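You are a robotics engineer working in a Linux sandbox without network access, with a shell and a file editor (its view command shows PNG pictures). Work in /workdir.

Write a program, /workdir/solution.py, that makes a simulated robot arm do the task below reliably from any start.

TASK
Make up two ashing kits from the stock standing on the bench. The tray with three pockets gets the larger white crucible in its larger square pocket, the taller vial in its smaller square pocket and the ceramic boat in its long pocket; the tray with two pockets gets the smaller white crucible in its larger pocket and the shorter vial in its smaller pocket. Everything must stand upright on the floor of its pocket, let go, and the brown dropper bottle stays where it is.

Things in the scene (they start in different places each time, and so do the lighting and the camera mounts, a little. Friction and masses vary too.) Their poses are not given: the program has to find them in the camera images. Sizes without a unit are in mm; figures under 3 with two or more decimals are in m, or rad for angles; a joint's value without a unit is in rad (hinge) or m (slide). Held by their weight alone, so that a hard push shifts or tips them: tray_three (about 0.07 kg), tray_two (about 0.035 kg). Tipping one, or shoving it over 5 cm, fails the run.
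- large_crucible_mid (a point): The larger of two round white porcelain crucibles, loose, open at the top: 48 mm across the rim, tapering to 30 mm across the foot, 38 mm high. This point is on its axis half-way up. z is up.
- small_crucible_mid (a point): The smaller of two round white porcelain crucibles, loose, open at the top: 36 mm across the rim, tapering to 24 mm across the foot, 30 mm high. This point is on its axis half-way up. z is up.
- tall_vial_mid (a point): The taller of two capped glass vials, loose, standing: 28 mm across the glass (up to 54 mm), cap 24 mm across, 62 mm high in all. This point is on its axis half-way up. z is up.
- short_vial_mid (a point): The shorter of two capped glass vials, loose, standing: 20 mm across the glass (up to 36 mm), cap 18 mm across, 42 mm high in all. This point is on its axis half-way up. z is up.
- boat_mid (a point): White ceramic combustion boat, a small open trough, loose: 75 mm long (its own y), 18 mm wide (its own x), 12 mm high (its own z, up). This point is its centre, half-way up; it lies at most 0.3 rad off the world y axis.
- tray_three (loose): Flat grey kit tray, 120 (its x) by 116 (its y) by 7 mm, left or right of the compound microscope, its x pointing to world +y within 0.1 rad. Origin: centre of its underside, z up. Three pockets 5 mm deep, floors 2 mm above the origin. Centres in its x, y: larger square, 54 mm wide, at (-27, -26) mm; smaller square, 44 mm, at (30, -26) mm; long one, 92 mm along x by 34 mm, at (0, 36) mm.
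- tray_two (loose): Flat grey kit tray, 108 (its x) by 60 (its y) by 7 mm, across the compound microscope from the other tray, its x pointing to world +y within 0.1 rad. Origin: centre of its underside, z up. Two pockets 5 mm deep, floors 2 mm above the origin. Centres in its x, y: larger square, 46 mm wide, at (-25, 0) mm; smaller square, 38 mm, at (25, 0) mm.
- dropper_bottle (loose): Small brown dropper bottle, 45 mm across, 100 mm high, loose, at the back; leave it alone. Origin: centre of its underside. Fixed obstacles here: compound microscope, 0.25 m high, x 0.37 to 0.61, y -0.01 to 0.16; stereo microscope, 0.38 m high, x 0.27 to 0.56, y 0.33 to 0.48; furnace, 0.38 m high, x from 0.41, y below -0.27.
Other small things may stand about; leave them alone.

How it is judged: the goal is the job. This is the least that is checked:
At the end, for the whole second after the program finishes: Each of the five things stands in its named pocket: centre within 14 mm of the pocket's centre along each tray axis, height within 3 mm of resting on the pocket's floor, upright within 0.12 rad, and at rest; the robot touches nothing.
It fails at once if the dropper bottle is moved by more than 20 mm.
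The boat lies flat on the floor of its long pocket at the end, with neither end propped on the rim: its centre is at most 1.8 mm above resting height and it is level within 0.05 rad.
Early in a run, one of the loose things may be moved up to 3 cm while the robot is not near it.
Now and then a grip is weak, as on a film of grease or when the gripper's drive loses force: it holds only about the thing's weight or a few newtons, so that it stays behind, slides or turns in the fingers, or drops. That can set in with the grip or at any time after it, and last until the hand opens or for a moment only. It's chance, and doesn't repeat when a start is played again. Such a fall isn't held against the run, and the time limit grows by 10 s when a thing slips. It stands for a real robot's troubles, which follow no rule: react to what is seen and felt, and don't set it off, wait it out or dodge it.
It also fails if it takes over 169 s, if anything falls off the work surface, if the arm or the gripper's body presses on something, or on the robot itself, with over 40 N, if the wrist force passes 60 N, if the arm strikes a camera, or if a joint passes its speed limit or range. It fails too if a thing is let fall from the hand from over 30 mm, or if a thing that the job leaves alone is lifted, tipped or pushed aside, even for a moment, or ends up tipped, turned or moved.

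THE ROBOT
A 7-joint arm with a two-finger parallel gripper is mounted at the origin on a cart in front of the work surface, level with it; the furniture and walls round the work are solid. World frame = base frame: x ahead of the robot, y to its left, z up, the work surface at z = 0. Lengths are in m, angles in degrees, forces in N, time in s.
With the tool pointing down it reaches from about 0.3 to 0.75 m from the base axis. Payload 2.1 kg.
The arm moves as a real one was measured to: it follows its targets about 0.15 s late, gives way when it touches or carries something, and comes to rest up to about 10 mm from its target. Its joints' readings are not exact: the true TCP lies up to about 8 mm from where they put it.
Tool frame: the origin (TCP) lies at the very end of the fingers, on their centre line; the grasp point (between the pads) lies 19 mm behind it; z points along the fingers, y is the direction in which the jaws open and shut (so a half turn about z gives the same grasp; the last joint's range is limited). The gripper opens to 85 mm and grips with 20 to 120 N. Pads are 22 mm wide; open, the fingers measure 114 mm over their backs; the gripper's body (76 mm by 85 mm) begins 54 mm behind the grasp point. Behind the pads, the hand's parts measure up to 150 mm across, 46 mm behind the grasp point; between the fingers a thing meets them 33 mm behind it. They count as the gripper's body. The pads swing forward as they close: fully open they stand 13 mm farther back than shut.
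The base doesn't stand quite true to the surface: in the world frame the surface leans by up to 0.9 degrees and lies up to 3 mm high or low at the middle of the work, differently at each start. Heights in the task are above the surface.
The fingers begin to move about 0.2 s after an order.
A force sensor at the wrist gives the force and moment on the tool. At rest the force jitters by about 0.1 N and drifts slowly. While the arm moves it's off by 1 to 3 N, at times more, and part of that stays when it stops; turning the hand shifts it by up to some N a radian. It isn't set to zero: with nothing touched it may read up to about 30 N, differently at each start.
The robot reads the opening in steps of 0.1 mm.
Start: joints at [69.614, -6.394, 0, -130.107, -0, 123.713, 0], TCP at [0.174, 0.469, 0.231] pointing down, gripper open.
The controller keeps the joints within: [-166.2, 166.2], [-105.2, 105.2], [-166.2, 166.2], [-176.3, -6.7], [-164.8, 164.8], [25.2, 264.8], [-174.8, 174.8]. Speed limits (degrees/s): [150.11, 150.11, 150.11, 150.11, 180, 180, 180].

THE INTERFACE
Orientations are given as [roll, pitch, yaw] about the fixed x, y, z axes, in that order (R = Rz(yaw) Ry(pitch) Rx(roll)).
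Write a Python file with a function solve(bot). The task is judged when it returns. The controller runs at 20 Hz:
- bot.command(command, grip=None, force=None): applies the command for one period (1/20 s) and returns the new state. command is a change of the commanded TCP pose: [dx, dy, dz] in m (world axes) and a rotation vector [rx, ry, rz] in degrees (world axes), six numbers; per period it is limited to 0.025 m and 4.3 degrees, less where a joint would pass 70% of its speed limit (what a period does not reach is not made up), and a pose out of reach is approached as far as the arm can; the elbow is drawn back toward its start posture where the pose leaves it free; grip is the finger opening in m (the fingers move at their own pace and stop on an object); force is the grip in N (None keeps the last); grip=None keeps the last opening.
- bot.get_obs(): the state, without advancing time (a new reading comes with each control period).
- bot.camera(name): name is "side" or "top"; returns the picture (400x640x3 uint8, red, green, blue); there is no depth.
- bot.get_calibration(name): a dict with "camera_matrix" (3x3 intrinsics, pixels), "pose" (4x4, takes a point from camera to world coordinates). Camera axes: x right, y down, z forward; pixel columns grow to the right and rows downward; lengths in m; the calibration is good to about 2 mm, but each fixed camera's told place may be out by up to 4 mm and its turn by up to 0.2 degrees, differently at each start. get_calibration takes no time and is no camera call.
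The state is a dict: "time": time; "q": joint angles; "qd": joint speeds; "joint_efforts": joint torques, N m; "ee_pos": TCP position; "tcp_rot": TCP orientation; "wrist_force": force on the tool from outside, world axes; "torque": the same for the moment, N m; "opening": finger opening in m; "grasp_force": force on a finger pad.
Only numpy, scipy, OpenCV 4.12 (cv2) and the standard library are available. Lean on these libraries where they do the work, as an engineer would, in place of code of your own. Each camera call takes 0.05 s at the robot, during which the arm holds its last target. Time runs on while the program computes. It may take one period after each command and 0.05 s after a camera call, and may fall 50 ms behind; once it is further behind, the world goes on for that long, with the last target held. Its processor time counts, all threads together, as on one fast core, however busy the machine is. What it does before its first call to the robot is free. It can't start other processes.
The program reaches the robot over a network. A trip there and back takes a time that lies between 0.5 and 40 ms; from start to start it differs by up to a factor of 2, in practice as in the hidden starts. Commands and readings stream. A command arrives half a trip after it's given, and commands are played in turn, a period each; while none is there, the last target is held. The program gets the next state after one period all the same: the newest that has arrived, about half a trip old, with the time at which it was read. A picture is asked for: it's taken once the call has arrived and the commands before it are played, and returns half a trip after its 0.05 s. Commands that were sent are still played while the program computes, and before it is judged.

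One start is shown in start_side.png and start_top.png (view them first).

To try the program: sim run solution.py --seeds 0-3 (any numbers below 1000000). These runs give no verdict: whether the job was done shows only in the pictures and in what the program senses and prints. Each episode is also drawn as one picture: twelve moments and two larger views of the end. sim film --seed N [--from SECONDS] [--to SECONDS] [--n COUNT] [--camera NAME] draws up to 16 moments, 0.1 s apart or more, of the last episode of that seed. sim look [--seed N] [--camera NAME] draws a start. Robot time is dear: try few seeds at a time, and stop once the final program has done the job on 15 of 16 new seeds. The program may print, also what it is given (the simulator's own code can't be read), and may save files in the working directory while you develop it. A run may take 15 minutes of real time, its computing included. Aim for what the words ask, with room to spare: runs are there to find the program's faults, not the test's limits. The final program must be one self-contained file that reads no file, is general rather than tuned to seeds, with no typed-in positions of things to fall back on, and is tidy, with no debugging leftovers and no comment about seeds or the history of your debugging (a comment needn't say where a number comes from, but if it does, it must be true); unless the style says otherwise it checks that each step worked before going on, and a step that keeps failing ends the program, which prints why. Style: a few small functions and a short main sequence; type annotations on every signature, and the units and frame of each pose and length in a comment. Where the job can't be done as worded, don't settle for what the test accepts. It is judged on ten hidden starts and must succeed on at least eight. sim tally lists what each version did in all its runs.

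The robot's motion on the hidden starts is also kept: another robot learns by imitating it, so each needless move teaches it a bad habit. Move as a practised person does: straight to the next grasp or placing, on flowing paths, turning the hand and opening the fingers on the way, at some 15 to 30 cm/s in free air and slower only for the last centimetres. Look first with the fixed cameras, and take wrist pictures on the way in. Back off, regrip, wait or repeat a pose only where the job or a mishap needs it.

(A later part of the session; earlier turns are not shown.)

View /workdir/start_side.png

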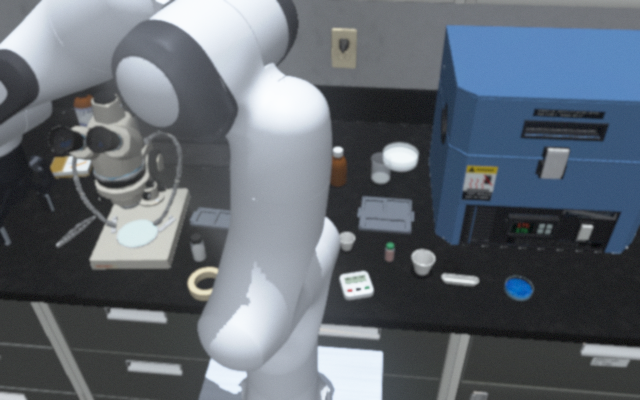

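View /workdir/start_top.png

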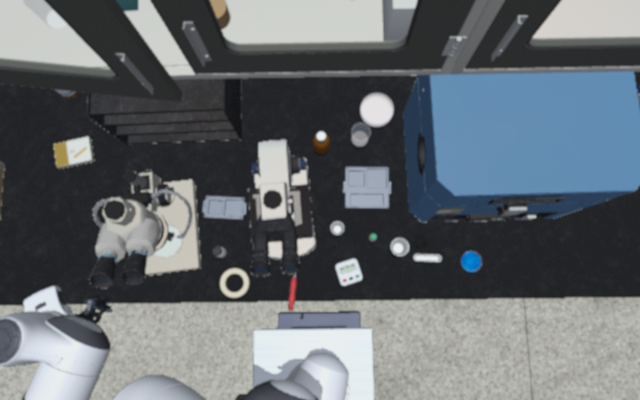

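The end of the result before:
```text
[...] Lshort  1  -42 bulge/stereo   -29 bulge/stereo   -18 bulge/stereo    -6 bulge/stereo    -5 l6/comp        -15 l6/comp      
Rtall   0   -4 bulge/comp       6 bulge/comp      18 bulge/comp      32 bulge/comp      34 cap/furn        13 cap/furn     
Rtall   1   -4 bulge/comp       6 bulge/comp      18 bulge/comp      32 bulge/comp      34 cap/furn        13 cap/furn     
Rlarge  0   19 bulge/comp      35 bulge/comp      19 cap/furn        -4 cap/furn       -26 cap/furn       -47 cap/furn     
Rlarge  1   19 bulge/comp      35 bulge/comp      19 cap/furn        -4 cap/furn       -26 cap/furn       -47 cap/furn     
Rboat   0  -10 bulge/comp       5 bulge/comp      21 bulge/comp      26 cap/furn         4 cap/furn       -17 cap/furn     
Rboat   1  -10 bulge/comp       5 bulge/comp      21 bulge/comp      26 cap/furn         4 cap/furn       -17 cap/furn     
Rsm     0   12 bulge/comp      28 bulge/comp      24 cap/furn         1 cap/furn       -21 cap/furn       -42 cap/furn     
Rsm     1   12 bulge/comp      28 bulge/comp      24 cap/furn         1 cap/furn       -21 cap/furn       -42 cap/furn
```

```bash
cd /workdir; cat > explore2.py <<'E'
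import numpy as np, cv2, pickle, time
from scipy.spatial.transform import Rotation as R
def rot(yaw,lean): return R.from_euler('z',yaw-90,degrees=True)*R.from_euler('x',lean,degrees=True)*R.from_euler('xz',[180,90],degrees=True)
def solve(bot):
    np.set_printoptions(precision=1,suppress=True,linewidth=200)
    d={'cal':{c:bot.get_calibration(c) for c in("top","side")},'shots':[],'log':[]}
    o=bot.get_obs(); S=dict(s=np.r_[o['ee_pos'],o['tcp_rot'][2],0],o=o)
    def step(s,grip=None):
        a=S['s'];S['o']=bot.command([*(s[:3]-a[:3]),*(rot(*s[3:])*rot(*a[3:]).inv()).as_rotvec(degrees=True)],grip=grip);S['s']=s;d['log'].append((s,S['o']))
    def shot(): d['shots'].append((bot.get_obs(),bot.camera('top'),bot.camera('side')))
    def go(p,grip=None,v=.2,rest=5):
        p=np.array(p,float);a=S['s'];n=int(max(np.linalg.norm(p[:3]-a[:3])/v,.5,abs(p[4]-a[4])/15)*24)
        for i in range(1,n+1+rest):
            s=min(i/n,1);step(a+(p-a)*s*s*(3-2*s),grip)
        if rest: shot()
    def sweep(dl,lim):
        print('sweep',S['s'][:3]*1000)
        for i in range(200):
            s=S['s'].copy();s[4]+=dl;step(s);o=S['o'];e=np.array(o['joint_efforts'])
            if i%4==3:print(' ',round(s[4],1),(np.array(o['ee_pos'])-s[:3])*1000,e,np.array(o['wrist_force']))
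            if abs(e[0])>4 or np.abs(np.array(o['ee_pos'])-s[:3]).max()>.014 or (s[4]-lim)*dl>0:break
    go([.19,.27,.23,90,0],rest=0,grip=.04)
    go([.40,.25,.14,90,8],rest=0)
    for p,l,hi,lo in(([.52,.29,.025],15,26,6),([.52,.23,.02],3,16,-6),([.455,.255,.017],7,20,-4)):
        go([*p[:2],.08,90,l]);go([*p,90,l],v=.08)
        sweep(.25,hi);go([*p,90,l]);sweep(-.25,lo);go([*p,90,l],rest=0)
    pickle.dump(d,open("data/explore2.pkl","wb"))
E
sim run explore2.py --seeds 3
```

```text
seed 3: ran (29.38 s)
  peaks (forces smoothed over 0.04 s; joint_speed as a share of its limit): {'wrist_N': 1.54, 'joint_speed': 0.34}
  printed:
    sweep [520. 290.  25.]
      16.0 [-5.3 -2.   0.6] [ -1.3 -40.1   0.1  18.7   0.4   3.3  -0.4] [ 3.2 -0.   0.1]
      17.0 [-4.3 -2.5  0.8] [ -0.8 -39.9   0.6  18.1   1.    3.2  -0.4] [ 3.3 -0.3  0.2]
      18.0 [-3.3 -2.9  1.1] [ -0.6 -39.6   1.2  17.8   1.1   3.2  -0.4] [ 3.4 -0.1  0.4]
      19.0 [-3.4 -2.6  0.9] [ -0.7 -39.7   1.5  17.8   1.    3.2  -0.4] [3.4 0.  0.4]
      20.0 [-3.5 -2.5  0.8] [ -0.8 -39.6   1.9  17.7   0.9   3.2  -0.4] [ 3.3 -0.   0.2]
      21.0 [-3.5 -2.5  1. ] [ -0.8 -39.4   2.3  17.7   0.9   3.1  -0.4] [ 3.1 -0.1  0.4]
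      22.0 [-3.6 -2.5  1.3] [ -0.8 -39.1   2.6  17.6   0.9   3.1  -0.4] [3.1 0.1 0.4]
      23.0 [-3.8 -2.4  1.3] [ -0.8 -39.    2.9  17.6   0.9   3.1  -0.4] [ 3.3 -0.1  0.3]
      24.0 [-3.8 -2.3  1.3] [ -0.8 -38.9   3.3  17.5   0.9   3.   -0.4] [3.3 0.3 0.2]
      25.0 [-3.7 -2.2  1.3] [ -0.8 -38.8   3.5  17.5   0.8   2.9  -0.4] [3.1 0.  0.2]
      26.0 [-3.8 -2.2  1.2] [ -0.8 -38.7   3.9  17.4   0.8   2.9  -0.4] [ 3.4 -0.   0.4]
    sweep [520. 290.  25.]
      14.0 [-2.4  1.3 -1.9] [  1.5 -41.8   1.6  19.2  -1.    2.7   0.4] [ 3.4 -0.2  0.1]
      13.0 [-2.1  1.7 -1.6] [  1.4 -41.6   1.3  19.1  -0.9   2.6   0.4] [3.1 0.2 0.2]
      12.0 [-1.8  2.2 -1.5] [  1.2 -41.6   1.1  19.1  -0.8   2.4   0.3] [ 3.6 -0.1  0.2]
      11.0 [-1.2  2.1 -1.3] [  1.3 -41.5   1.   19.2  -0.8   2.2   0.4] [ 3.3 -0.2  0.4]
      10.0 [ 1.1  1.4 -0.3] [  2.5 -40.8   1.9  18.4  -1.    1.7   0.4] [2.8 0.  0.2]
      9.0 [ 3.1 -0.   0.9] [  3.8 -40.3   2.8  18.   -1.2   1.8   0.4] [ 3.3 -0.2  0.4]
    sweep [520. 230.  20.]
      4.0 [-5.  -2.   1.4] [ -0.2 -39.    1.2  18.4   0.1   3.4   0.1] [ 3.3 -0.   0.2]
      5.0 [-3.9 -2.3  1.6] [ -1.2 -38.7   1.4  17.7   0.9   3.4  -0.3] [3.  0.1 0.2]
      6.0 [-2.4 -3.8  1.8] [ -0.8 -38.6   1.7  17.3   1.3   3.4  -0.4] [ 3.1 -0.1  0.4]
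      7.0 [-2.3 -4.   1.2] [ -0.8 -38.8   1.9  17.4   1.2   3.4  -0.4] [ 3.3 -0.2 -0.1]
      8.0 [-2.2 -3.7  0.7] [ -0.8 -38.8   2.1  17.3   1.2   3.4  -0.4] [ 3.3 -0.3  0.3]
      9.0 [-2.2 -3.6  0.4] [ -0.8 -38.8   2.3  17.3   1.2   3.4  -0.4] [2.9 0.2 0.3]
      10.0 [-2.1 -3.4  0.1] [ -0.8 -38.8   2.5  17.3   1.1   3.4  -0.4] [ 3.3 -0.1  0.3]
      11.0 [-2.1 -3.2  0. ] [ -0.8 -38.8   2.7  17.2   1.2   3.4  -0.4] [3.4 0.  0.2]
      12.0 [-2.2 -3.1 -0.1] [ -0.9 -38.7   2.9  17.2   1.1   3.4  -0.4] [ 3.2 -0.   0.2]
      13.0 [-2.3 -3.  -0. ] [ -0.9 -38.5   3.1  17.1   1.1   3.4  -0.4] [3.1 0.  0.2]
      14.0 [-2.4 -2.9  0. ] [ -0.9 -38.3   3.3  17.1   1.    3.3  -0.4] [ 3.1 -0.2  0. ]
      15.0 [-2.6 -2.8  0.2] [ -0.9 -38.    3.5  17.1   1.    3.3  -0.4] [ 3.1 -0.1  0.3]
      16.0 [-2.8 -2.7  0.5] [ -0.9 -37.7   3.7  16.9   1.    3.3  -0.4] [3.4 1.  0.7]
    sweep [520. 230.  20.]
      2.0 [-1.   1.8  1. ] [  1.7 -38.7   0.6  18.8  -0.7   1.7   0.4] [ 3.3 -0.   0.2]
      1.0 [-1.7  2.7  1.6] [  1.2 -38.4   0.2  18.7  -0.6   1.7   0.4] [ 3.5 -0.1 -0.1]
      0.0 [-2.1  2.9  2.1] [  1.2 -38.2   0.   18.8  -0.6   1.7   0.4] [ 3.2 -0.1 -0. ]
      -1.0 [-2.3  2.8  2. ] [  1.3 -38.4  -0.   18.8  -0.6   1.7   0.4] [3.7 0.1 0.2]
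      -2.0 [-2.4  3.   1.8] [  1.2 -38.6  -0.2  18.8  -0.6   1.7   0.4] [ 3.1 -0.1 -0.1]
      -3.0 [-2.4  3.1  1.8] [  1.2 -38.7  -0.3  18.9  -0.5   1.6   0.4] [ 3.  -0.1  0.1]
      -4.0 [-2.5  3.2  1.7] [  1.3 -38.8  -0.4  18.9  -0.5   1.6   0.4] [3.6 0.1 0.3]
      -5.0 [-2.6  3.3  1.6] [  1.3 -38.9  -0.6  19.   -0.5   1.6   0.4] [ 3.6 -0.1  0.2]
      -6.0 [-2.7  3.4  1.5] [  1.3 -39.1  -0.7  19.   -0.5   1.6   0.4] [ 3.2  0.2 -0.2]
    sweep [455. 255.  17.]
      8.0 [-4.  -4.4  1.2] [ -0.5 -34.5   2.1  16.9   1.2   3.4  -0.4] [3.3 0.1 0.1]
      9.0 [-3.4 -3.3  1.6] [ -1.1 -34.1   2.2  16.1   1.1   3.4  -0.4] [3.2 0.  0.1]
      10.0 [-2.6 -3.1  2. ] [ -0.7 -33.9   2.5  15.9   1.1   3.4  -0.4] [ 3.1 -0.   0.2]
      11.0 [-2.8 -3.1  1.8] [ -0.8 -33.8   2.6  15.9   1.    3.4  -0.4] [ 3.1 -0.1  0.3]
      12.0 [-3.  -2.9  1.7] [ -0.8 -33.7   2.8  15.9   1.    3.4  -0.4] [ 3.2 -0.1  0.4]
      13.0 [-3.  -2.8  1.8] [ -0.8 -33.5   2.9  15.8   0.9   3.4  -0.4] [3.2 0.1 0.2]
      14.0 [-3.1 -2.6  1.7] [ -0.8 -33.4   3.1  15.8   0.9   3.4  -0.4] [3.2 0.1 0.2]
      15.0 [-3.2 -2.4  1.7] [ -0.8 -33.2   3.3  15.8   0.9   3.3  -0.4] [3.7 0.  0.1]
      16.0 [-3.3 -2.3  1.7] [ -0.8 -33.1   3.5  15.7   0.8   3.3  -0.4] [ 3.5 -0.1  0. ]
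      17.0 [-3.3 -2.1  1.7] [ -0.8 -32.9   3.7  15.7   0.8   3.3  -0.4] [ 3.3 -0.   0.3]
      18.0 [-3.3 -2.   1.7] [ -0.8 -32.8   3.9  15.6   0.8   3.2  -0.4] [3.4 0.2 0.4]
      19.0 [-3.4 -1.9  1.7] [ -0.8 -32.6   4.   15.6   0.7   3.2  -0.4] [3.4 0.1 0.4]
      20.0 [-3.4 -1.7  1.7] [ -0.8 -32.5   4.2  15.5   0.7   3.1  -0.4] [3.2 0.1 0.3]
    sweep [455. 255.  17.]
      6.0 [ 1.2  1.5 -2.2] [  1.7 -36.2   0.9  17.3  -0.9   1.8   0.4] [ 3.3 -0.2 -0.1]
      5.0 [ 0.8  2.3 -1.8] [  1.2 -36.    0.6  17.2  -0.8   1.7   0.4] [3.7 0.3 0.2]
      4.0 [ 0.5  2.7 -1.5] [  1.3 -36.    0.5  17.3  -0.7   1.8   0.4] [ 3.5 -0.2  0.1]
      3.0 [ 0.3  2.5 -1.1] [  1.3 -35.9   0.4  17.3  -0.8   1.7   0.4] [ 3.2 -0.1  0.2]
      2.0 [-0.1  2.6 -0.6] [  1.3 -35.8   0.2  17.4  -0.7   1.8   0.3] [ 3.6 -0.1 -0.1]
      1.0 [-0.   1.3 -0.3] [  2.1 -35.7   0.9  17.6  -0.7   1.7   0.4] [ 3.3 -0.1  0.1]
      0.0 [ 0.4 -0.8  0.1] [  3.  -35.5   1.6  17.8  -0.7   1.7   0.4] [ 3.3 -0.1 -0.1]
      -1.0 [ 0.8 -2.9  0.5] [  4.  -35.4   2.4  18.1  -0.7   1.7   0.4] [3.3 0.1 0.2]
seed 3 drawn, picture: /workdir/pics/film_20_3.png
1 run
```

```bash
cd /workdir; cat > p1.py <<'E'
"""Make up two ashing kits: stand five loose things in the pockets of two trays.

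Lengths are in m, angles in rad, forces in N and poses in the world frame, unless a comment
says otherwise. "World" means the world as the top camera sees it; Arm.bias ties the arm to it.
"""
from __future__ import annotations

import itertools
from collections import deque
from dataclasses import dataclass, field
from typing import Any, Callable

import cv2
import numpy as np
from scipy.optimize import least_squares
from scipy.spatial import cKDTree
from scipy.spatial.transform import Rotation
from scipy.special import expit

cv2.setNumThreads(1)
Array = np.ndarray
Part = tuple[Array, tuple[int, int, int]]  # corners of a convex solid (thing's frame), rough RGB
UP = np.array([0.0, 0.0, 1.0])

# ---------------------------------------------------------------- the things

BENCH_RGB, WHITE, GREY = (40, 40, 42), (215, 213, 210), (160, 163, 175)
# Open bench either side of the compound microscope: (x, y) low corner, high corner.
AISLES = np.array([[[0.29, 0.17], [0.58, 0.31]], [[0.27, -0.39], [0.61, -0.01]]])


def cone(d0: float, z0: float, d1: float, z1: float) -> Array:
    """Points (m) on a round solid, d0 across at height z0 and d1 across at z1 (all mm)."""
    turn = np.linspace(0, 2 * np.pi, 16, endpoint=False)
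    return np.array([[d / 2 * np.cos(a), d / 2 * np.sin(a), z]
                     for d, z in ((d0, z0), (d1, z1)) for a in turn]) / 1000


def block(dx: float, dy: float, z0: float, z1: float) -> Array:
    """Corners (m) of a box dx by dy, from height z0 to z1 (all mm)."""
    return np.array(list(itertools.product((-dx / 2, dx / 2), (-dy / 2, dy / 2), (z0, z1)))) / 1000


@dataclass(eq=False)
class Thing:
    """A loose thing or a tray. Its frame is at the centre of its underside, z up."""
    name: str
    parts: list[Part]                   # from the bottom up
    yaws: Array = field(default_factory=lambda: np.zeros(1))  # world yaws to search
    width: float = 0.0                  # between the jaws, m
    hold: float = 0.0                   # TCP height above its underside when gripped, m
    tray: Thing | None = None
    pocket: tuple[float, float] = (0.0, 0.0)  # centre of its pocket, tray frame, m
    play: float = 0.0                   # how far off that centre it still fits, m
    pose: Array = field(default_factory=lambda: np.zeros(4))  # world x, y, z (m), yaw (rad)

    @property
    def height(self) -> float:
        return float(max(points[:, 2].max() for points, _ in self.parts))

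    def solids(self, pose: Array) -> list[Array]:
        """World corners of each part with the thing at pose."""
        c, s = np.cos(pose[3]), np.sin(pose[3])
        return [points @ np.array([[c, s, 0], [-s, c, 0], [0, 0, 1]]) + pose[:3] for points, _ in self.parts]

    def home(self) -> Array:
        """World pose of the thing standing in the middle of its pocket."""
        yaw = self.tray.pose[3]
        centre = self.tray.pose[:3] + Rotation.from_euler("z", yaw).apply([*self.pocket, 0.002])
        return np.append(centre, yaw - np.pi / 2)


def make_things() -> tuple[list[Thing], list[Thing]]:
    """The trays and the stock, not yet located."""
    tray_yaws = np.pi / 2 + np.linspace(-0.08, 0.08, 3)
    three = Thing("three-pocket tray", [(block(132, 34, 4, 7), GREY), (block(120, 116, 0, 7), GREY)], tray_yaws)
    two = Thing("two-pocket tray", [(block(120, 34, 4, 7), GREY), (block(108, 60, 0, 7), GREY)], tray_yaws)
    return [three, two], [
        Thing("large crucible", [(cone(30, 0, 48, 38), WHITE), (cone(26, 3, 26, 4), (230, 228, 225))],
              width=0.048, hold=0.018, tray=three, pocket=(-0.027, -0.026), play=0.012),
        Thing("boat", [(block(18, 75, 0, 12), WHITE)], np.linspace(-0.3, 0.3, 5),
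              width=0.018, hold=0.005, tray=three, pocket=(0.0, 0.036), play=0.008),
        Thing("small crucible", [(cone(24, 0, 36, 30), WHITE), (cone(20, 3, 20, 4), (230, 228, 225))],
              width=0.036, hold=0.014, tray=two, pocket=(-0.025, 0.0), play=0.011),
        Thing("short vial", [(cone(20, 0, 20, 26), (150, 115, 112)), (cone(20, 26, 20, 36), (105, 100, 100)),
                             (cone(18, 36, 18, 42), (75, 160, 110))],
              width=0.020, hold=0.014, tray=two, pocket=(0.025, 0.0), play=0.009),
        Thing("tall vial", [(cone(28, 0, 28, 38), (150, 150, 150)), (cone(28, 38, 28, 54), (105, 105, 105)),
                            (cone(24, 54, 24, 62), (62, 62, 64))],
              width=0.028, hold=0.024, tray=three, pocket=(0.030, -0.026), play=0.008),
    ]


# ---------------------------------------------------------------- seeing

class Camera:
    """A fixed pinhole camera and its latest picture."""

    def __init__(self, bot: Any, name: str) -> None:
        self.bot, self.name = bot, name
        calibration = bot.get_calibration(name)
        pose = np.array(calibration["pose"])
        self.centre = pose[:3, 3]  # world, m
        self.matrix = np.array(calibration["camera_matrix"]) @ pose[:3, :3].T  # world ray to pixel
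        self.picture = np.zeros((400, 640, 3), np.float32)

    def snap(self) -> None:
        self.picture = self.bot.camera(self.name).astype(np.float32)

    def project(self, points: Array) -> Array:
        """Pixels (column, row) of world points."""
        rays = (points - self.centre) @ self.matrix.T
        return rays[..., :2] / rays[..., 2:]

    def on_plane(self, pixels: Array, z: float) -> Array:
        """World points at height z that are seen at these pixels."""
        rays = np.insert(pixels, 2, 1, axis=-1) @ np.linalg.inv(self.matrix).T
        return self.centre + rays * (z - self.centre[2]) / rays[..., 2:]

    def window(self, thing: Thing, pose: Array, margin: int) -> Array:
        """The grid of pixels (rows x columns x 2) round a thing at pose; margin in pixels."""
        pixels = self.project(np.vstack(thing.solids(pose)))
        low, high = np.round(pixels.min(0)) - margin, np.round(pixels.max(0)) + margin + 1
        return np.dstack(np.meshgrid(np.arange(low[0], high[0]), np.arange(low[1], high[1])))

    def read(self, pixels: Array) -> Array:
        """The picture's RGB at a grid of pixels."""
        return cv2.remap(self.picture, pixels.astype(np.float32), None, cv2.INTER_LINEAR)

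    def layers(self, solids: list[Array], pixels: Array) -> Array:
        """The share of each pixel filled by the bench and by each solid, later ones in front."""
        shares = [np.ones(pixels.shape[:-1])]
        for solid in solids:
            hull = cv2.convexHull(self.project(solid).astype(np.float32))[:, 0]
            normals = (np.roll(hull, -1, 0) - hull)[:, ::-1] * [1, -1]
            normals /= np.linalg.norm(normals, axis=1, keepdims=True)
            outside = (pixels @ normals.T - (normals * hull).sum(1)).max(-1)  # pixels
            cover = expit(-outside / 0.5)
            shares = [share * (1 - cover) for share in shares] + [cover]
        return np.stack(shares, -1)


def match(camera: Camera, thing: Thing, pose: Array, area: Array) -> tuple[float, Array]:
    """Slide a drawing of the thing at pose over a bench area (low and high x, y).

    Returns the best correlation and the world pose that gave it.
    """
    grid = camera.window(thing, pose, 3)
    colours = np.array([BENCH_RGB] + [rgb for _, rgb in thing.parts])
    drawing = (camera.layers(thing.solids(pose), grid) @ colours).astype(np.float32)
    middle = pose[:3] + UP * thing.height / 2
    anchor = camera.project(middle) - grid[0, 0]
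    corners = camera.project(np.array([[x, y, middle[2]] for x in area[:, 0] for y in area[:, 1]]))
    low = np.maximum(corners.min(0) - anchor, 0).astype(int)
    high = (corners.max(0) - anchor).astype(int) + grid.shape[1::-1] + 1
    scores = cv2.matchTemplate(camera.picture[low[1]:high[1], low[0]:high[0]], drawing, cv2.TM_CCOEFF_NORMED)
    _, score, _, at = cv2.minMaxLoc(scores)
    return score, np.array([*camera.on_plane(low + at + anchor, middle[2])[:2], *pose[2:]])


def refine(camera: Camera, thing: Thing, pose: Array, behind: list[Array]) -> Array:
    """Fit the thing's outline to the picture, in front of other solids; returns its world pose."""
    grid = camera.window(thing, pose, 3)
    near = camera.layers(thing.solids(pose), grid)[..., 0] < 0.998
    pixels, seen = grid[near], camera.read(grid)[near]
    free = np.eye(4)[[0, 1, 3] if len(thing.yaws) > 1 else [0, 1]] * [0.001, 0.001, 0, 0.02]

    def misfit(change: Array) -> Array:
        shares = camera.layers(behind + thing.solids(pose + (change - 1) @ free), pixels)
        colours = np.linalg.solve(shares.T @ shares + 1e-3 * np.eye(shares.shape[1]), shares.T @ seen)
        return (shares @ colours - seen).ravel()

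    fit = least_squares(misfit, np.ones(len(free)), loss="soft_l1", f_scale=10, diff_step=0.05, max_nfev=6)
    return pose + (fit.x - 1) @ free


def search(camera: Camera, thing: Thing, areas: Array) -> tuple[float, Array]:
    """The best correlation and world pose of a thing standing on the bench in one of the areas."""
    found = []
    for area, yaw in itertools.product(areas, thing.yaws):
        _, pose = match(camera, thing, np.array([*area.mean(0), 0, yaw]), area)
        found.append(match(camera, thing, pose, pose[:2] + [[-0.005], [0.005]]))
    return max(found, key=lambda hit: hit[0])
E
cat > t1.py <<'E'
from p1 import *
import pickle,time
class B:
    def __init__(s,d): s.d=d
    def get_calibration(s,n): return s.d['cal'][n]
    def camera(s,n): return s.d[n]
np.set_printoptions(precision=1,suppress=True,linewidth=200)
ims=[]
for s in range(16):
    b=B(pickle.load(open(f'data/still_{s}.pkl','rb')));top=Camera(b,'top');side=Camera(b,'side');top.snap();side.snap()
    trays,st=make_things();out=[];t0=time.process_time();pic=top.picture.copy()
    for t in trays+st:
        sc,p=search(top,t,AISLES);t.pose=refine(top,t,p,[])
        g=top.window(t,t.pose,3).astype(int);m=top.layers(t.solids(t.pose),g)[...,0]<.998;top.picture[g[m][:,1],g[m][:,0]]=BENCH_RGB
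        out.append([t,sc])
    dt=time.process_time()-t0
    txt=''
    for t,sc in out:
        s2,_=search(top,t,AISLES);ss,p=match(side,t,t.pose,t.pose[:2]+[[-.04],[.04]]);p=refine(side,t,p,[])
        txt+=f'| {sc:.2f}/{s2:.2f} {ss:.2f} '+('%3.0f %3.0f'%tuple((p-t.pose)[:2]*1000) if ss>.75 else '       ')
    print(s,'%.2f'%dt,txt)
    im=cv2.resize(pic.astype('u1')[150:300,180:470,::-1],None,fx=3.4,fy=3.4,interpolation=cv2.INTER_CUBIC)
    for t in trays+st:
        for so in t.solids(t.pose): cv2.polylines(im,[cv2.convexHull(((top.project(so)-[180,150]+.5)*3.4*16-8).astype('i4'))],True,(0,0,255),1,cv2.LINE_AA,4)
    ims.append(im)
cv2.imwrite('m.png',np.vstack([np.hstack(ims[i:i+2]) for i in (0,2,4)]))
E
OMP_NUM_THREADS=1 python3 t1.py
```

View /workdir/m.png

```text
0 0.24 | 0.98/0.41 0.98  -8   3| 0.95/0.56 0.51        | 0.95/0.56 0.95  -6   4| 0.97/0.64 0.93  -3   2| 0.97/0.58 0.95  -6   3| 0.96/0.65 0.96  -9   3| 0.90/0.53 0.95  -7   2
1 0.23 | 0.96/0.52 0.51        | 0.98/0.57 0.97   4  -8| 0.94/0.51 0.84   6  -8| 0.97/0.63 0.96   7  -8| 0.94/0.57 0.95   7  -9| 0.96/0.61 0.96   4  -7| 0.92/0.51 0.95   4  -8
2 0.24 | 0.98/0.54 0.98   1   5| 0.95/0.59 0.51        | 0.90/0.57 0.71        | 0.97/0.58 0.96   2   6| 0.87/0.57 0.92  -4   2| 0.95/0.51 0.95  -2   4| 0.73/0.53 0.68        
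3 0.25 | 0.96/0.48 0.49        | 0.98/0.57 0.98   1   1| 0.94/0.59 0.94  -2   1| 0.98/0.63 0.96  -0   2| 0.96/0.61 0.94   0   2| 0.96/0.63 0.95  -1   1| 0.93/0.50 0.46        
4 0.26 | 0.98/0.52 0.97   6  -0| 0.97/0.59 0.70        | 0.94/0.90 0.93   9  -3| 0.95/0.63 0.95   6   0| 0.96/0.77 0.93   8  -1| 0.96/0.65 0.93   5  -1| 0.91/0.59 0.93   6  -1
5 0.24 | 0.95/0.52 0.34        | 0.98/0.59 0.97   3   0| 0.95/0.56 0.73        | 0.96/0.65 0.95   3   1| 0.96/0.63 0.91   2  -1| 0.94/0.63 0.92  -1  -1| 0.89/0.55 0.91   1   1
6 0.23 | 0.98/0.41 0.97   7   2| 0.97/0.56 0.52        | 0.95/0.64 0.95   9   3| 0.96/0.64 0.87   9   5| 0.95/0.54 0.95   8   2| 0.95/0.58 0.95   6   3| 0.91/0.53 0.94   7   2
7 0.23 | 0.97/0.41 0.97   0   2| 0.97/0.58 0.53        | 0.93/0.55 0.91  -1   2| 0.97/0.63 0.95   0   2| 0.95/0.62 0.93   1   2| 0.94/0.63 0.92  -5   2| 0.93/0.52 0.75  -0   1
8 0.24 | 0.98/0.51 0.96   4  -5| 0.98/0.61 0.72        | 0.95/0.92 0.90   5  -6| 0.95/0.63 0.92   4  -5| 0.94/0.81 0.93   6  -7| 0.95/0.62 0.93   2  -5| 0.92/0.66 0.94   3  -5
9 0.25 | 0.89/0.59 0.44        | 0.98/0.58 0.96 -11   5| 0.93/0.78 0.91  -6   4| 0.97/0.63 0.88  -7   5| 0.94/0.65 0.93  -7   5| 0.96/0.65 0.93 -12   3| 0.93/0.59 0.93  -9   4
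10 0.23 | 0.98/0.51 0.96  -1   4| 0.98/0.58 0.51        | 0.94/0.56 0.95   1   2| 0.96/0.67 0.94   4   5| 0.96/0.56 0.92   2   4| 0.98/0.62 0.95   0   4| 0.91/0.49 0.95   0   3
11 0.23 | 0.98/0.52 0.77  12   4| 0.91/0.56 0.42        | 0.91/0.63 0.61        | 0.94/0.67 0.86  10   3| 0.86/0.57 0.94   8  -0| 0.96/0.61 0.96  10   2| 0.60/0.55 0.61        
12 0.22 | 0.97/0.40 0.52        | 0.98/0.57 0.96   2   2| 0.94/0.56 0.82   1   2| 0.96/0.71 0.94   3   2| 0.95/0.60 0.92   2   2| 0.95/0.59 0.92  -6   1| 0.92/0.51 0.91  -0   2
13 0.23 | 0.98/0.50 0.97  -5  -0| 0.98/0.57 0.47        | 0.94/0.61 0.94  -2  -1| 0.97/0.64 0.95  -2   0| 0.95/0.53 0.94  -0   1| 0.96/0.49 0.95  -4  -1| 0.93/0.49 0.96  -5  -0
14 0.24 | 0.96/0.50 0.50        | 0.98/0.56 0.98   2  -3| 0.88/0.58 0.78  -3  -4| 0.96/0.70 0.54        | 0.87/0.60 0.94   2  -5| 0.97/0.62 0.94  -1  -5| 0.69/0.59 0.72        
15 0.29 | 0.99/0.41 0.96  -6  -2| 0.98/0.59 0.49        | 0.93/0.54 0.92  -6  -2| 0.97/0.63 0.94  -5  -1| 0.95/0.56 0.93  -6  -2| 0.94/0.61 0.81  -3  -2| 0.90/0.54 0.87  -7  -2
```

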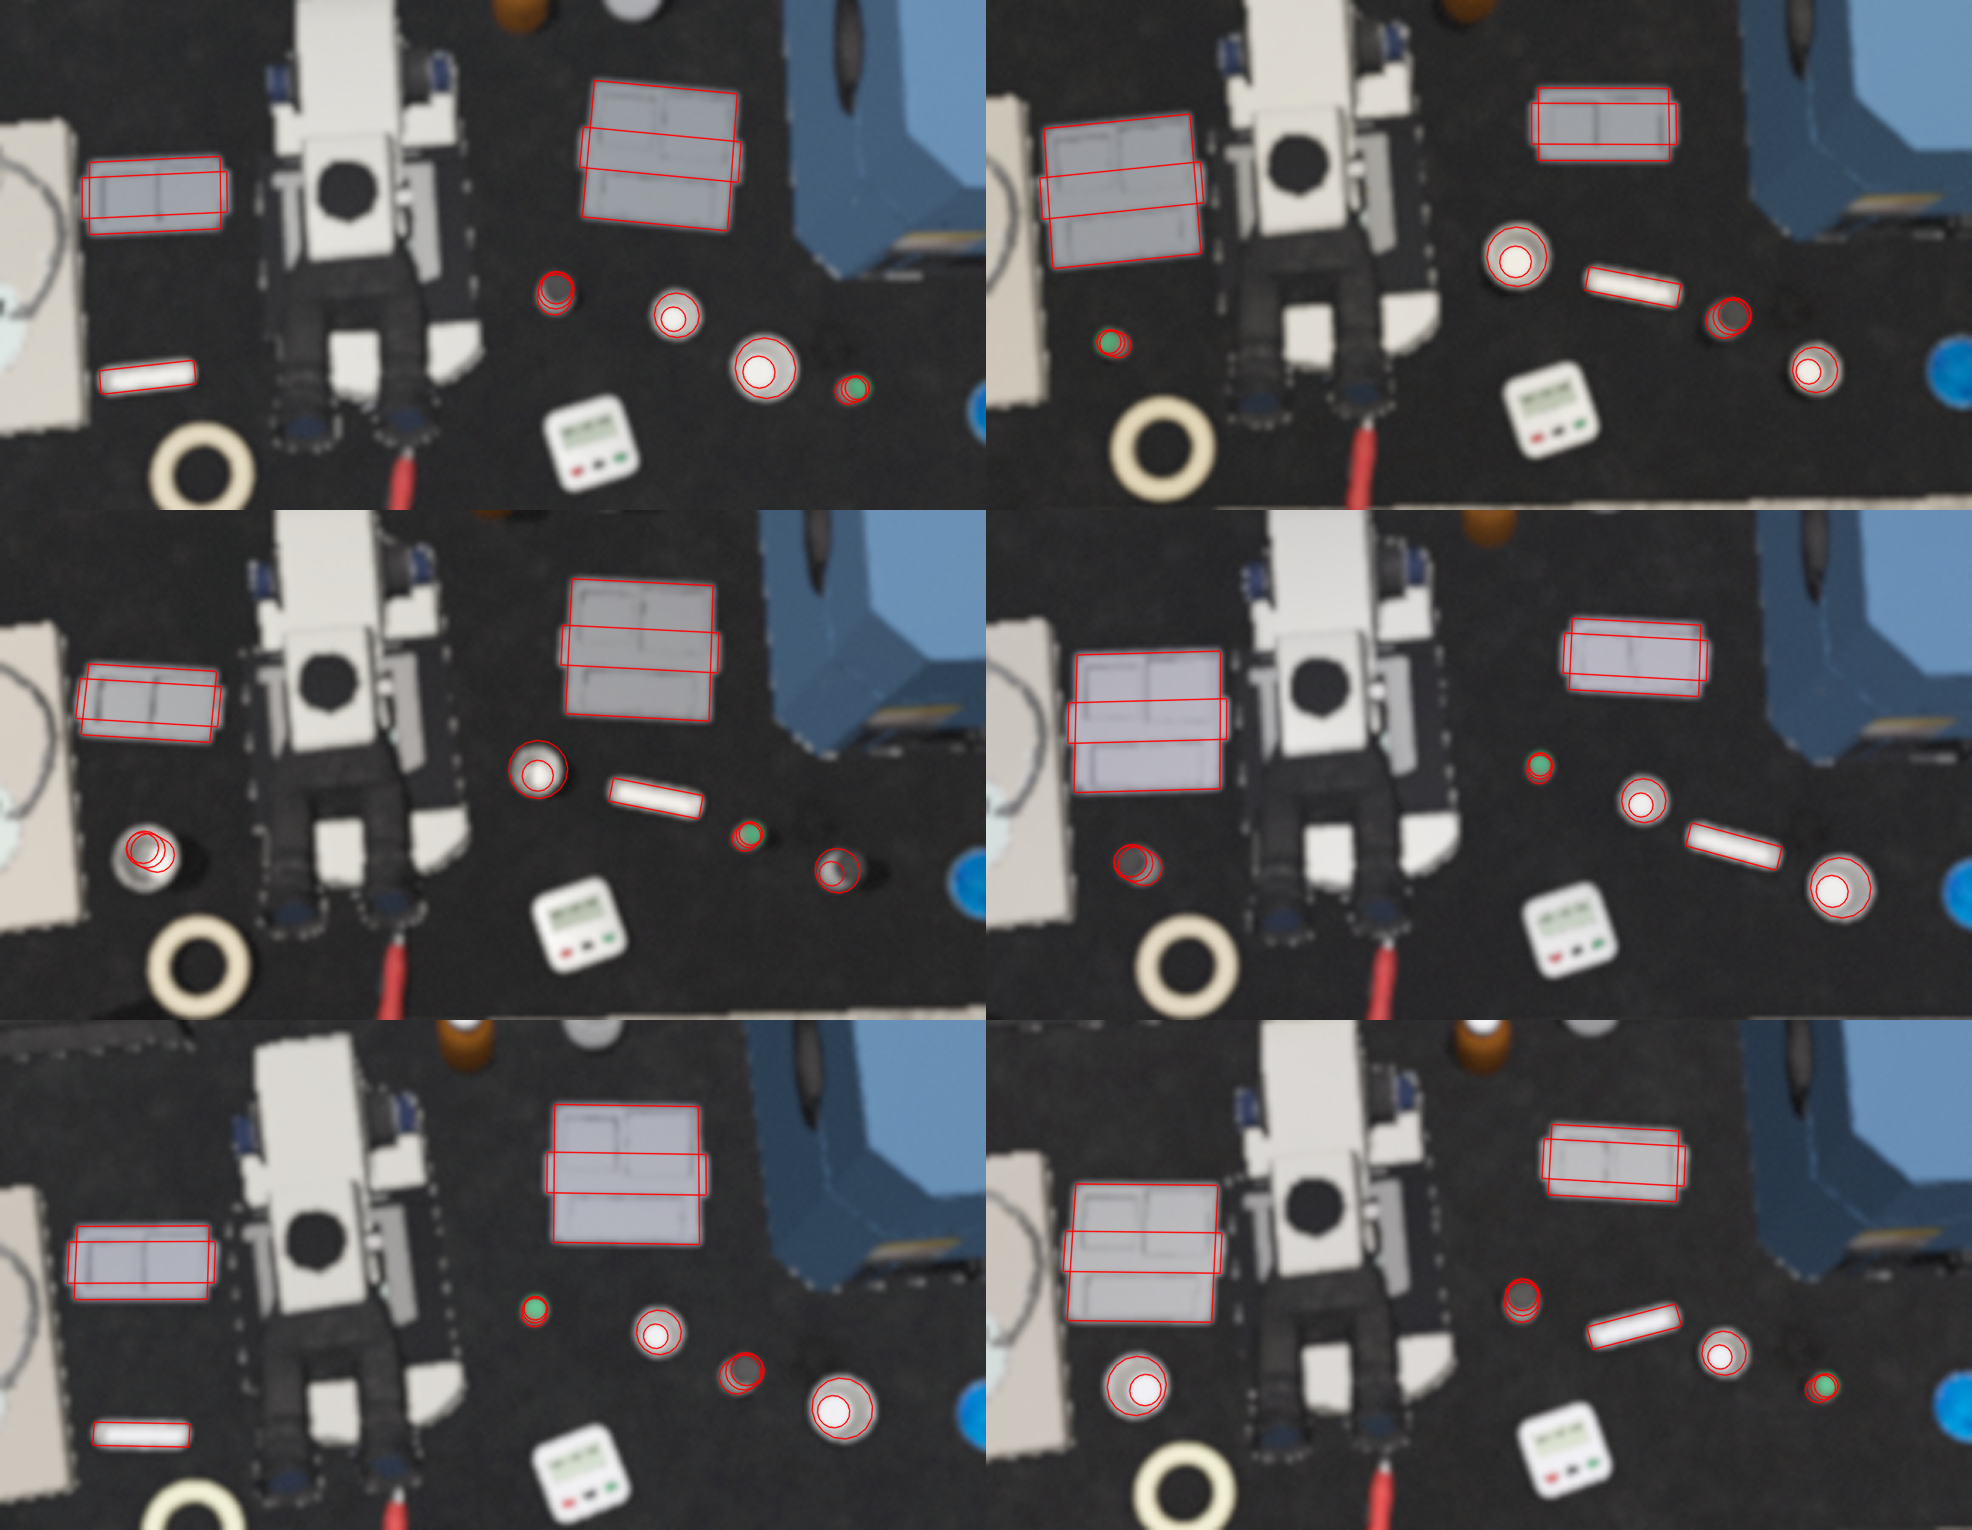

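```bash
cd /workdir; cat > t2.py <<'E'
import p1,sys
from p1 import *
import pickle,time
class B:
    def __init__(s,d): s.d=d
    def get_calibration(s,n): return s.d['cal'][n]
    def camera(s,n): return s.d[n]
np.set_printoptions(precision=2,suppress=True,linewidth=200)
src=open('p1.py').read()
for clip,blur in((255,.5),(140,.5),(120,.5),(120,.6),(100,.5)):
  g={'__name__':'p1'};exec(src.replace("@ colours).astype(np.float32)",f"@ colours).clip(0,{clip}).astype(np.float32)").replace("high[0]], drawing",f"high[0]].clip(0,{clip}), drawing").replace("outside / 0.5",f"outside / {blur}"),g)
  M=[]
  for s in range(16):
    b=B(pickle.load(open(f'data/still_{s}.pkl','rb')));top=g['Camera'](b,'top');top.snap();pic=top.picture.copy()
    trays,st=g['make_things']();todo=trays+st
    while todo:
        h={t:g['search'](top,t,AISLES) for t in todo};t=max(h,key=lambda t:h[t][0]);t.pose=h[t][1];todo.remove(t)
        gr=top.window(t,t.pose,3).astype(int);m=top.layers(t.solids(t.pose),gr)[...,0]<.999;top.picture[gr[m][:,1],gr[m][:,0]]=BENCH_RGB
    top.picture=pic
    M.append([[g['match'](top,a,np.r_[b.pose[:3],a.pose[3]],b.pose[:2]+[[-.012],[.012]])[0] for b in st] for a in st])
  M=np.array(M);print(clip,blur);r=M.max(0);r[range(5),range(5)]=M.min(0).diagonal();print(r)
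E
OMP_NUM_THREADS=1 python3 t2.py
```

```text
255 0.5
[[0.87 0.61 0.91 0.55 0.74]
 [0.49 0.94 0.52 0.54 0.5 ]
 [0.8  0.7  0.93 0.78 0.91]
 [0.76 0.68 0.76 0.94 0.76]
 [0.72 0.62 0.83 0.7  0.89]]
140 0.5
[[0.91 0.59 0.87 0.48 0.64]
 [0.42 0.91 0.48 0.52 0.51]
 [0.62 0.69 0.92 0.67 0.85]
 [0.49 0.62 0.57 0.94 0.78]
 [0.53 0.62 0.78 0.72 0.89]]
120 0.5
[[0.9  0.6  0.86 0.48 0.63]
 [0.43 0.9  0.47 0.52 0.51]
 [0.61 0.69 0.91 0.67 0.87]
 [0.49 0.61 0.57 0.94 0.81]
 [0.54 0.63 0.77 0.73 0.89]]
120 0.6
[[0.92 0.59 0.84 0.47 0.62]
 [0.43 0.91 0.48 0.52 0.52]
 [0.62 0.69 0.93 0.66 0.85]
 [0.51 0.63 0.59 0.94 0.84]
 [0.55 0.63 0.79 0.72 0.88]]
100 0.5
[[0.89 0.59 0.84 0.49 0.64]
 [0.42 0.89 0.46 0.52 0.53]
 [0.6  0.69 0.9  0.67 0.88]
 [0.5  0.6  0.57 0.94 0.83]
 [0.56 0.65 0.78 0.72 0.88]]
```

```bash
cd /workdir; cat > t3.py <<'E'
from p1 import *
import pickle
class B:
    def __init__(s,d): s.d=d
    def get_calibration(s,n): return s.d['cal'][n]
    def camera(s,n): return s.d[n]
np.set_printoptions(precision=2,suppress=True,linewidth=200)
def layers(cam,solids,pixels,grow,blur):
    shares=[np.ones(pixels.shape[:-1])]
    for solid in solids:
        hull = cv2.convexHull(cam.project(solid).astype(np.float32))[:, 0]
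        n = (np.roll(hull, -1, 0) - hull)[:, ::-1] * [1, -1];n/=np.linalg.norm(n,axis=1,keepdims=True)
        c=expit(-((pixels@n.T-(n*hull).sum(1)).max(-1)-grow)/blur);shares=[s*(1-c) for s in shares]+[c]
    return np.stack(shares,-1)
for gam in(1,2.2):
  R={}
  for s in (0,1,3,5,6,7,10,13):
    b=B(pickle.load(open(f'data/still_{s}.pkl','rb')));top=Camera(b,'top');top.snap()
    trays,st=make_things()
    for t in trays+st:
        sc,p=search(top,t,AISLES);p=refine(top,t,p,[]);t.pose=p
        grid=top.window(t,p,4);near=top.layers(t.solids(p),grid)[...,0]<.9995;px,seen=grid[near],top.read(grid)[near]
        def f(x,ret=False):
            sh=layers(top,t.solids(p+[x[0]/1e3,x[1]/1e3,0,0]),px,x[2],x[3]);c=np.linalg.lstsq(sh,seen**gam,rcond=None)[0]
            return np.abs(c)**(1/gam) if ret else (np.abs(sh@c)**(1/gam)-seen).ravel()
        r=least_squares(lambda x:f(x-1),np.array([0,0,0,.5])+1,diff_step=.02,loss='soft_l1',f_scale=10);R.setdefault(t.name,[]).append([*(r.x-1),r.fun.std(),*f(r.x-1,True).mean(1)])
        top.picture[grid[near][:,1].astype(int),grid[near][:,0].astype(int)]=BENCH_RGB
  for k,v in R.items():print(gam,k,np.median(v,0))
E
OMP_NUM_THREADS=1 python3 t3.py
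```

```text
1 three-pocket tray [  0.11   0.     0.37   0.64   6.26  46.96 170.63 165.58]
1 two-pocket tray [  0.08  -0.12   0.33   0.61   7.4   45.68 170.67 161.11]
1 large crucible [  0.1   -0.54   1.05   0.46   8.36  42.62 165.91 225.93]
1 boat [  0.12  -0.     0.07   0.76  13.14  38.2  229.01]
1 small crucible [  0.36  -0.41   0.86   0.52   6.83  41.66 163.85 224.45]
1 short vial [  0.38  -0.49  -0.63   0.69   3.6   40.59 141.54  93.89 133.45]
1 tall vial [ -0.16  -0.08  -1.13   0.9    5.49  40.49 233.35  60.67  78.64]
2.2 three-pocket tray [  0.11  -0.    -0.03   0.59   6.28  46.88 169.97 165.63]
2.2 two-pocket tray [  0.08  -0.12  -0.01   0.54   7.38  45.87 168.71 161.27]
2.2 large crucible [  0.07  -0.52   0.77   0.43   7.34  41.98 165.92 229.2 ]
2.2 boat [  0.12   0.    -0.45   0.64  13.93  47.13 227.73]
2.2 small crucible [  0.42  -0.51   0.57   0.49   7.22  47.48 160.63 228.96]
2.2 short vial [  0.39  -0.44  -0.86   0.62   3.47  41.36 127.77  96.26 132.92]
2.2 tall vial [ -0.09  -0.16  -1.2    0.75   4.75  41.45 176.17  40.82  80.58]
```

```bash
cd /workdir; python3 - <<'E'
s=open('p1.py').read()
s=s.replace("outside / 0.5","outside / 0.55")
s=s.replace("drawing = (camera.layers(thing.solids(pose), grid) @ colours).astype(np.float32)","drawing = ((camera.layers(thing.solids(pose), grid) @ colours ** 2.0) ** 0.5).astype(np.float32)")
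s=s.replace("shares.T @ seen)","shares.T @ seen ** 2)").replace("(shares @ colours - seen)","(np.abs(shares @ colours) ** 0.5 - seen)")
open('p1.py','w').write(s)
E
cat > t4.py <<'E'
from p1 import *
import pickle
class B:
    def __init__(s,d): s.d=d
    def get_calibration(s,n): return s.d['cal'][n]
    def camera(s,n): return s.d[n]
np.set_printoptions(precision=1,suppress=True,linewidth=200)
mk={'large crucible':(lambda a:[cone(30,0,a[0],38),cone(a[1],37.9,a[1],38),cone(a[2],3,a[2],4)],[49,43,26]),
'small crucible':(lambda a:[cone(24,0,a[0],30),cone(a[1],29.9,a[1],30),cone(a[2],3,a[2],4)],[37,31,20]),
'tall vial':(lambda a:[cone(28,0,28,54),cone(a[0],2,a[0],a[1]),cone(a[2],54,a[2],62)],[24,38,24]),
'short vial':(lambda a:[cone(20,0,20,36),cone(a[0],2,a[0],a[1]),cone(a[2],36,a[2],42)],[17,26,18]),
'boat':(lambda a:[block(a[0],a[1],0,a[2])],[18,75,12])}
R={};ims=[]
for s in (0,1,3,5,6,7,10,13):
    b=B(pickle.load(open(f'data/still_{s}.pkl','rb')));top=Camera(b,'top');top.snap();side=Camera(b,'side');side.snap()
    trays,st=make_things();row=[]
    for t in trays+st:
        sc,p=search(top,t,AISLES);p=refine(top,t,p,[]);t.pose=p
        for cam in(side,top):
            if cam is side:
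                sc,p=match(side,t,p,p[:2]+[[-.02],[.02]])
                if sc<.88: continue
            else: p=t.pose
            grid=cam.window(t,p,4);near=cam.layers(t.solids(p),grid)[...,0]<.998;px,seen=grid[near],cam.read(grid)[near]
            if t.name in mk:
              def f(x,ret=False):
                t.parts=[(q,0) for q in mk[t.name][0](x[2:])]
                sh=cam.layers(t.solids(p+[x[0]/1e3-.02,x[1]/1e3-.02,0,0]),px);c=np.linalg.lstsq(sh,seen**2,rcond=None)[0]
                return np.abs(c)**.5*np.sign(c) if ret else np.r_[(np.abs(sh@c)**.5-seen).ravel(),(x[2:]-mk[t.name][1])*8]
              keep=t.parts;r=least_squares(f,np.array([20,20,*mk[t.name][1]],float),diff_step=.003,loss='soft_l1',f_scale=10);R.setdefault((t.name,cam.name),[]).append([*r.x,r.fun.std(),*f(r.x,True).ravel()]);t.parts=keep
        top.picture[grid[near][:,1].astype(int),grid[near][:,0].astype(int)]=BENCH_RGB
for k,v in sorted(R.items()):print(k,np.median(v,0))
E
OMP_NUM_THREADS=1 python3 t4.py
```

```text
('boat', 'side') [ 19.5  20.2  13.9  74.6  13.1  23.8 -31.  -30.2 -27.7 194.6 188.3 183.3]
('boat', 'top') [ 18.7  21.2  14.8  68.7  33.9  12.8  42.6  41.4  41.5 224.6 221.8 219.6]
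('large crucible', 'side') [ 16.8  21.1  45.3  50.4   9.4  10.1  29.1  28.7  30.3 135.9 133.9 130.6 193.  190.1 182.9 143.4 140.8 138.4]
('large crucible', 'top') [ 20.1  19.7  51.2  39.3  27.6   5.7  36.7  36.   37.3 188.2 185.3 184.5 158.  156.  153.1 239.7 236.7 234.4]
('short vial', 'side') [ 20.1  19.9  17.4  25.   15.1   6.4  37.9  36.8  37.3  60.9  66.6  65.3 122.7 100.5  97.7  68.9 149.8 102. ]
('short vial', 'top') [ 20.6  19.2  17.8  25.1  15.8   3.4  43.8  40.7  42.7 -17.4  74.1  55.  129.7  93.   99.9  86.8 170.5 128.5]
('small crucible', 'side') [ 16.9  20.8  33.8  38.3   6.3  11.6  27.7  27.6  29.2 124.3 122.2 119.1 183.5 180.  176.2 150.9 148.1 145.8]
('small crucible', 'top') [ 20.1  19.9  38.8  30.8  20.5   4.8  37.6  36.8  38.  176.2 173.5 170.6 165.4 164.2 161.5 240.2 237.  233.7]
('tall vial', 'side') [ 18.6  19.8  22.7  31.7  30.6   7.4  34.   33.4  34.1 100.   99.3 101.  148.1 145.5 143.5  52.4  50.8  51. ]
('tall vial', 'top') [ 18.5  20.3  26.7  24.4  24.9   5.2  43.   42.2  43.   -8.2  -7.9  -4.  143.2 141.9 140.9  76.6  75.1  75.9]
```

```bash
cd /workdir; python3 - <<'E'
s=open('p1.py').read()
s=s.replace('[(cone(30, 0, 48, 38), WHITE), (cone(26, 3, 26, 4), (230, 228, 225))]','[(cone(30, 0, 51, 38), SHADED), (cone(27, 3, 27, 4), WHITE)]')
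s=s.replace('[(cone(24, 0, 36, 30), WHITE), (cone(20, 3, 20, 4), (230, 228, 225))]','[(cone(24, 0, 39, 30), SHADED), (cone(20, 3, 20, 4), WHITE)]')
s=s.replace('BENCH_RGB, WHITE, GREY = (40, 40, 42), (215, 213, 210), (160, 163, 175)','BENCH_RGB, GREY, GLASS = (40, 40, 42), (160, 163, 175), (62, 65, 65)\nWHITE, SHADED = (215, 213, 210), (178, 176, 173)')
s=s.replace('''[(cone(20, 0, 20, 26), (150, 115, 112)), (cone(20, 26, 20, 36), (105, 100, 100)),
                             (cone(18, 36, 18, 42), (75, 160, 110))]''','''[(cone(20, 0, 20, 36), GLASS), (cone(17, 2, 17, 25), (125, 97, 98)),
                             (cone(17, 36, 17, 42), (78, 160, 115))]''')
s=s.replace('''[(cone(28, 0, 28, 38), (150, 150, 150)), (cone(28, 38, 28, 54), (105, 105, 105)),
                            (cone(24, 54, 24, 62), (62, 62, 64))]''','''[(cone(28, 0, 28, 54), GLASS), (cone(25, 2, 25, 33), (146, 144, 142)),
                            (cone(24, 54, 24, 62), (66, 65, 66))]''')
open('p1.py','w').write(s)
E
sed -i 's/^for clip,blur in.*/for clip,blur in((255,.55),(170,.55),(140,.55),(120,.55)):/; s/exec(src.*/exec(src.replace("** 0.5).astype(np.float32)",f"** 0.5).clip(0,{clip}).astype(np.float32)").replace("high[0]], drawing",f"high[0]].clip(0,{clip}), drawing"),g)/' t2.py; OMP_NUM_THREADS=1 python3 t2.py
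cat > t5.py <<'E'
from p1 import *
import pickle
np.set_printoptions(precision=1,suppress=True,linewidth=200)
class B:
    def __init__(s,d): s.d=d
    def get_calibration(s,n): return s.d['cal'][n]
def cap(cam,o,h,r0=.033):
    M=Rotation.from_euler('xyz',o['tcp_rot'],degrees=True).as_matrix();c=o['ee_pos']-M[:,2]*h
    a=np.linspace(0,2*np.pi,48,endpoint=False);u=np.c_[np.cos(a),np.sin(a)];x=np.array([0,0,r0])
    for reach in(.014,.005):
        rr=x[2]+np.arange(-reach,reach,.0005);P=x[:2]+u[:,None]*rr[:,None]
        g=cam.read(cam.project(c+P@M[:,:2].T)).min(-1);g=cv2.GaussianBlur(g**2,(9,1),2);G=np.diff(g,axis=1)/2/100
        i=G.argmax(1);w=G.max(1);e=(P[np.arange(48),i]+u*.00025)[w>4]
        f=least_squares(lambda x:np.linalg.norm(e-x[:2],axis=1)-x[2],x,loss='soft_l1',f_scale=.0005);x=f.x
    return M[:,:2]@x[:2]*1000,round(x[2]*1000,1),len(e),round(np.median(abs(f.fun))*1000,2),e,x,M
for fn in('explore','explore2'):
    d=pickle.load(open(f'data/{fn}.pkl','rb'));top=Camera(B(d),'top')
    for o,t,s in d['shots'][1:]:
        top.picture=t.astype('f4');print(np.array(o['ee_pos'])*1000,np.array(o['tcp_rot']),*cap(top,o,.36)[:4],cap(top,o,.35)[0],cap(top,o,.37)[0])
E
python3 t5.py
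```

```text
255 0.55
[[0.95 0.61 0.85 0.56 0.71]
 [0.49 0.95 0.53 0.53 0.52]
 [0.86 0.68 0.97 0.72 0.88]
 [0.75 0.68 0.76 0.96 0.75]
 [0.72 0.67 0.87 0.78 0.95]]
170 0.55
[[0.96 0.58 0.81 0.46 0.62]
 [0.46 0.94 0.51 0.51 0.52]
 [0.8  0.67 0.97 0.64 0.83]
 [0.51 0.64 0.65 0.96 0.75]
 [0.59 0.65 0.83 0.78 0.95]]
140 0.55
[[0.97 0.57 0.77 0.44 0.58]
 [0.44 0.93 0.49 0.5  0.52]
 [0.75 0.66 0.97 0.59 0.79]
 [0.48 0.61 0.56 0.96 0.77]
 [0.53 0.65 0.77 0.8  0.95]]
120 0.55
[[0.96 0.56 0.75 0.43 0.56]
 [0.45 0.92 0.48 0.49 0.53]
 [0.72 0.65 0.97 0.58 0.77]
 [0.48 0.6  0.55 0.96 0.78]
 [0.54 0.66 0.76 0.8  0.94]]
[367.4 241.8 119.7] [-179.8    1.    89.7] [ 2.8 -5.   0.1] 32.0 48 0.63 [ 4.3 -2.   0. ] [ 1.2 -8.2  0.1]
[479.4 243.   77.7] [179.9   0.8  89.7] [ 1.1 -5.5  0.1] 31.7 38 0.75 [ 3.6 -2.5  0. ] [-1.5 -8.5  0.1]
[477.6 235.6  32.3] [-179.3    1.    89.3] [ 1.2 -4.9  0.1] 32.1 35 0.64 [ 3.9 -2.  -0. ] [-1.4 -7.6  0.1]
[401.6 249.5 297.9] [180.   -1.5  90.6] [ 3.1 -4.4 -0.1] 32.0 38 0.82 [ 5.5 -1.1 -0. ] [ 0.8 -7.6 -0.2]
[ 396.8 -118.3  299. ] [-180.     0.3   89.6] [ 0.5  0.2 -0. ] 32.1 45 0.78 [ 2.8 -0.9  0. ] [-1.7  1.5 -0. ]
[ 515.3 -169.1   79.4] [-179.     0.4   89.6] [-1.8 -0.4  0. ] 32.0 35 0.73 [ 1.4 -2.  -0. ] [-4.6  0.8  0.1]
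[ 514.9 -168.6   29.9] [-178.8    0.2   89.6] [-2.1 -0.3  0. ] 31.9 36 0.7 [ 1.  -1.8 -0. ] [-5.2  1.1  0.1]
[402.8 -98.7  98.7] [179.5  -0.7  90.4] [-0.4 -0.5 -0. ] 32.4 48 0.29 [ 1.3 -1.5 -0. ] [-2.1  0.5 -0. ]
[ 330.4 -318.7  100. ] [179.6   0.9  89.7] [-0.5  2.5 -0. ] 32.1 39 0.71 [ 0.4 -0.4  0. ] [-1.5  5.4 -0.1]
[513.6 286.6  24.8] [-178.9  -14.1   89.6] [-2.9 -5.1 -1.2] 32.4 34 0.29 [ 0.1 -5.3 -1.3] [-5.9 -4.9 -1.1]
[517.2 292.5  23.3] [-179.4  -16.    90.5] [-2.7 -5.  -1.4] 32.5 33 0.37 [ 0.3 -5.6 -1.6] [-5.9 -4.3 -1.2]
[525.2 234.8  77. ] [179.7  -4.3  90.5] [-2.9 -6.1 -0.5] 32.2 36 0.68 [ 0.2 -4.3 -0.3] [-6.  -7.7 -0.6]
[514.  227.6  20.7] [-178.8   -3.2   90. ] [-3.  -6.1 -0.3] 32.2 35 0.62 [ 0.2 -4.4 -0.2] [-6.1 -7.9 -0.3]
[518.9 232.9  21.1] [179.4  -4.4  90.4] [-3.4 -6.4 -0.5] 32.0 40 0.72 [-0.6 -4.9 -0.4] [-6.1 -7.9 -0.7]
[456.4 255.3  80.7] [-179.9   -6.2   89.8] [-2.7 -6.1 -0.7] 32.0 44 0.64 [-0.3 -4.7 -0.5] [-5.2 -7.6 -0.8]
[450.2 249.9  17.5] [-179.2   -6.    89.7] [-2.9 -6.1 -0.6] 32.2 44 0.42 [-0.4 -4.8 -0.5] [-5.3 -7.3 -0.7]
[456.  257.5  14.9] [179.3  -8.   90.4] [-2.7 -5.8 -0.8] 32.3 44 0.42 [-0.5 -4.9 -0.7] [-4.7 -6.6 -1. ]
```

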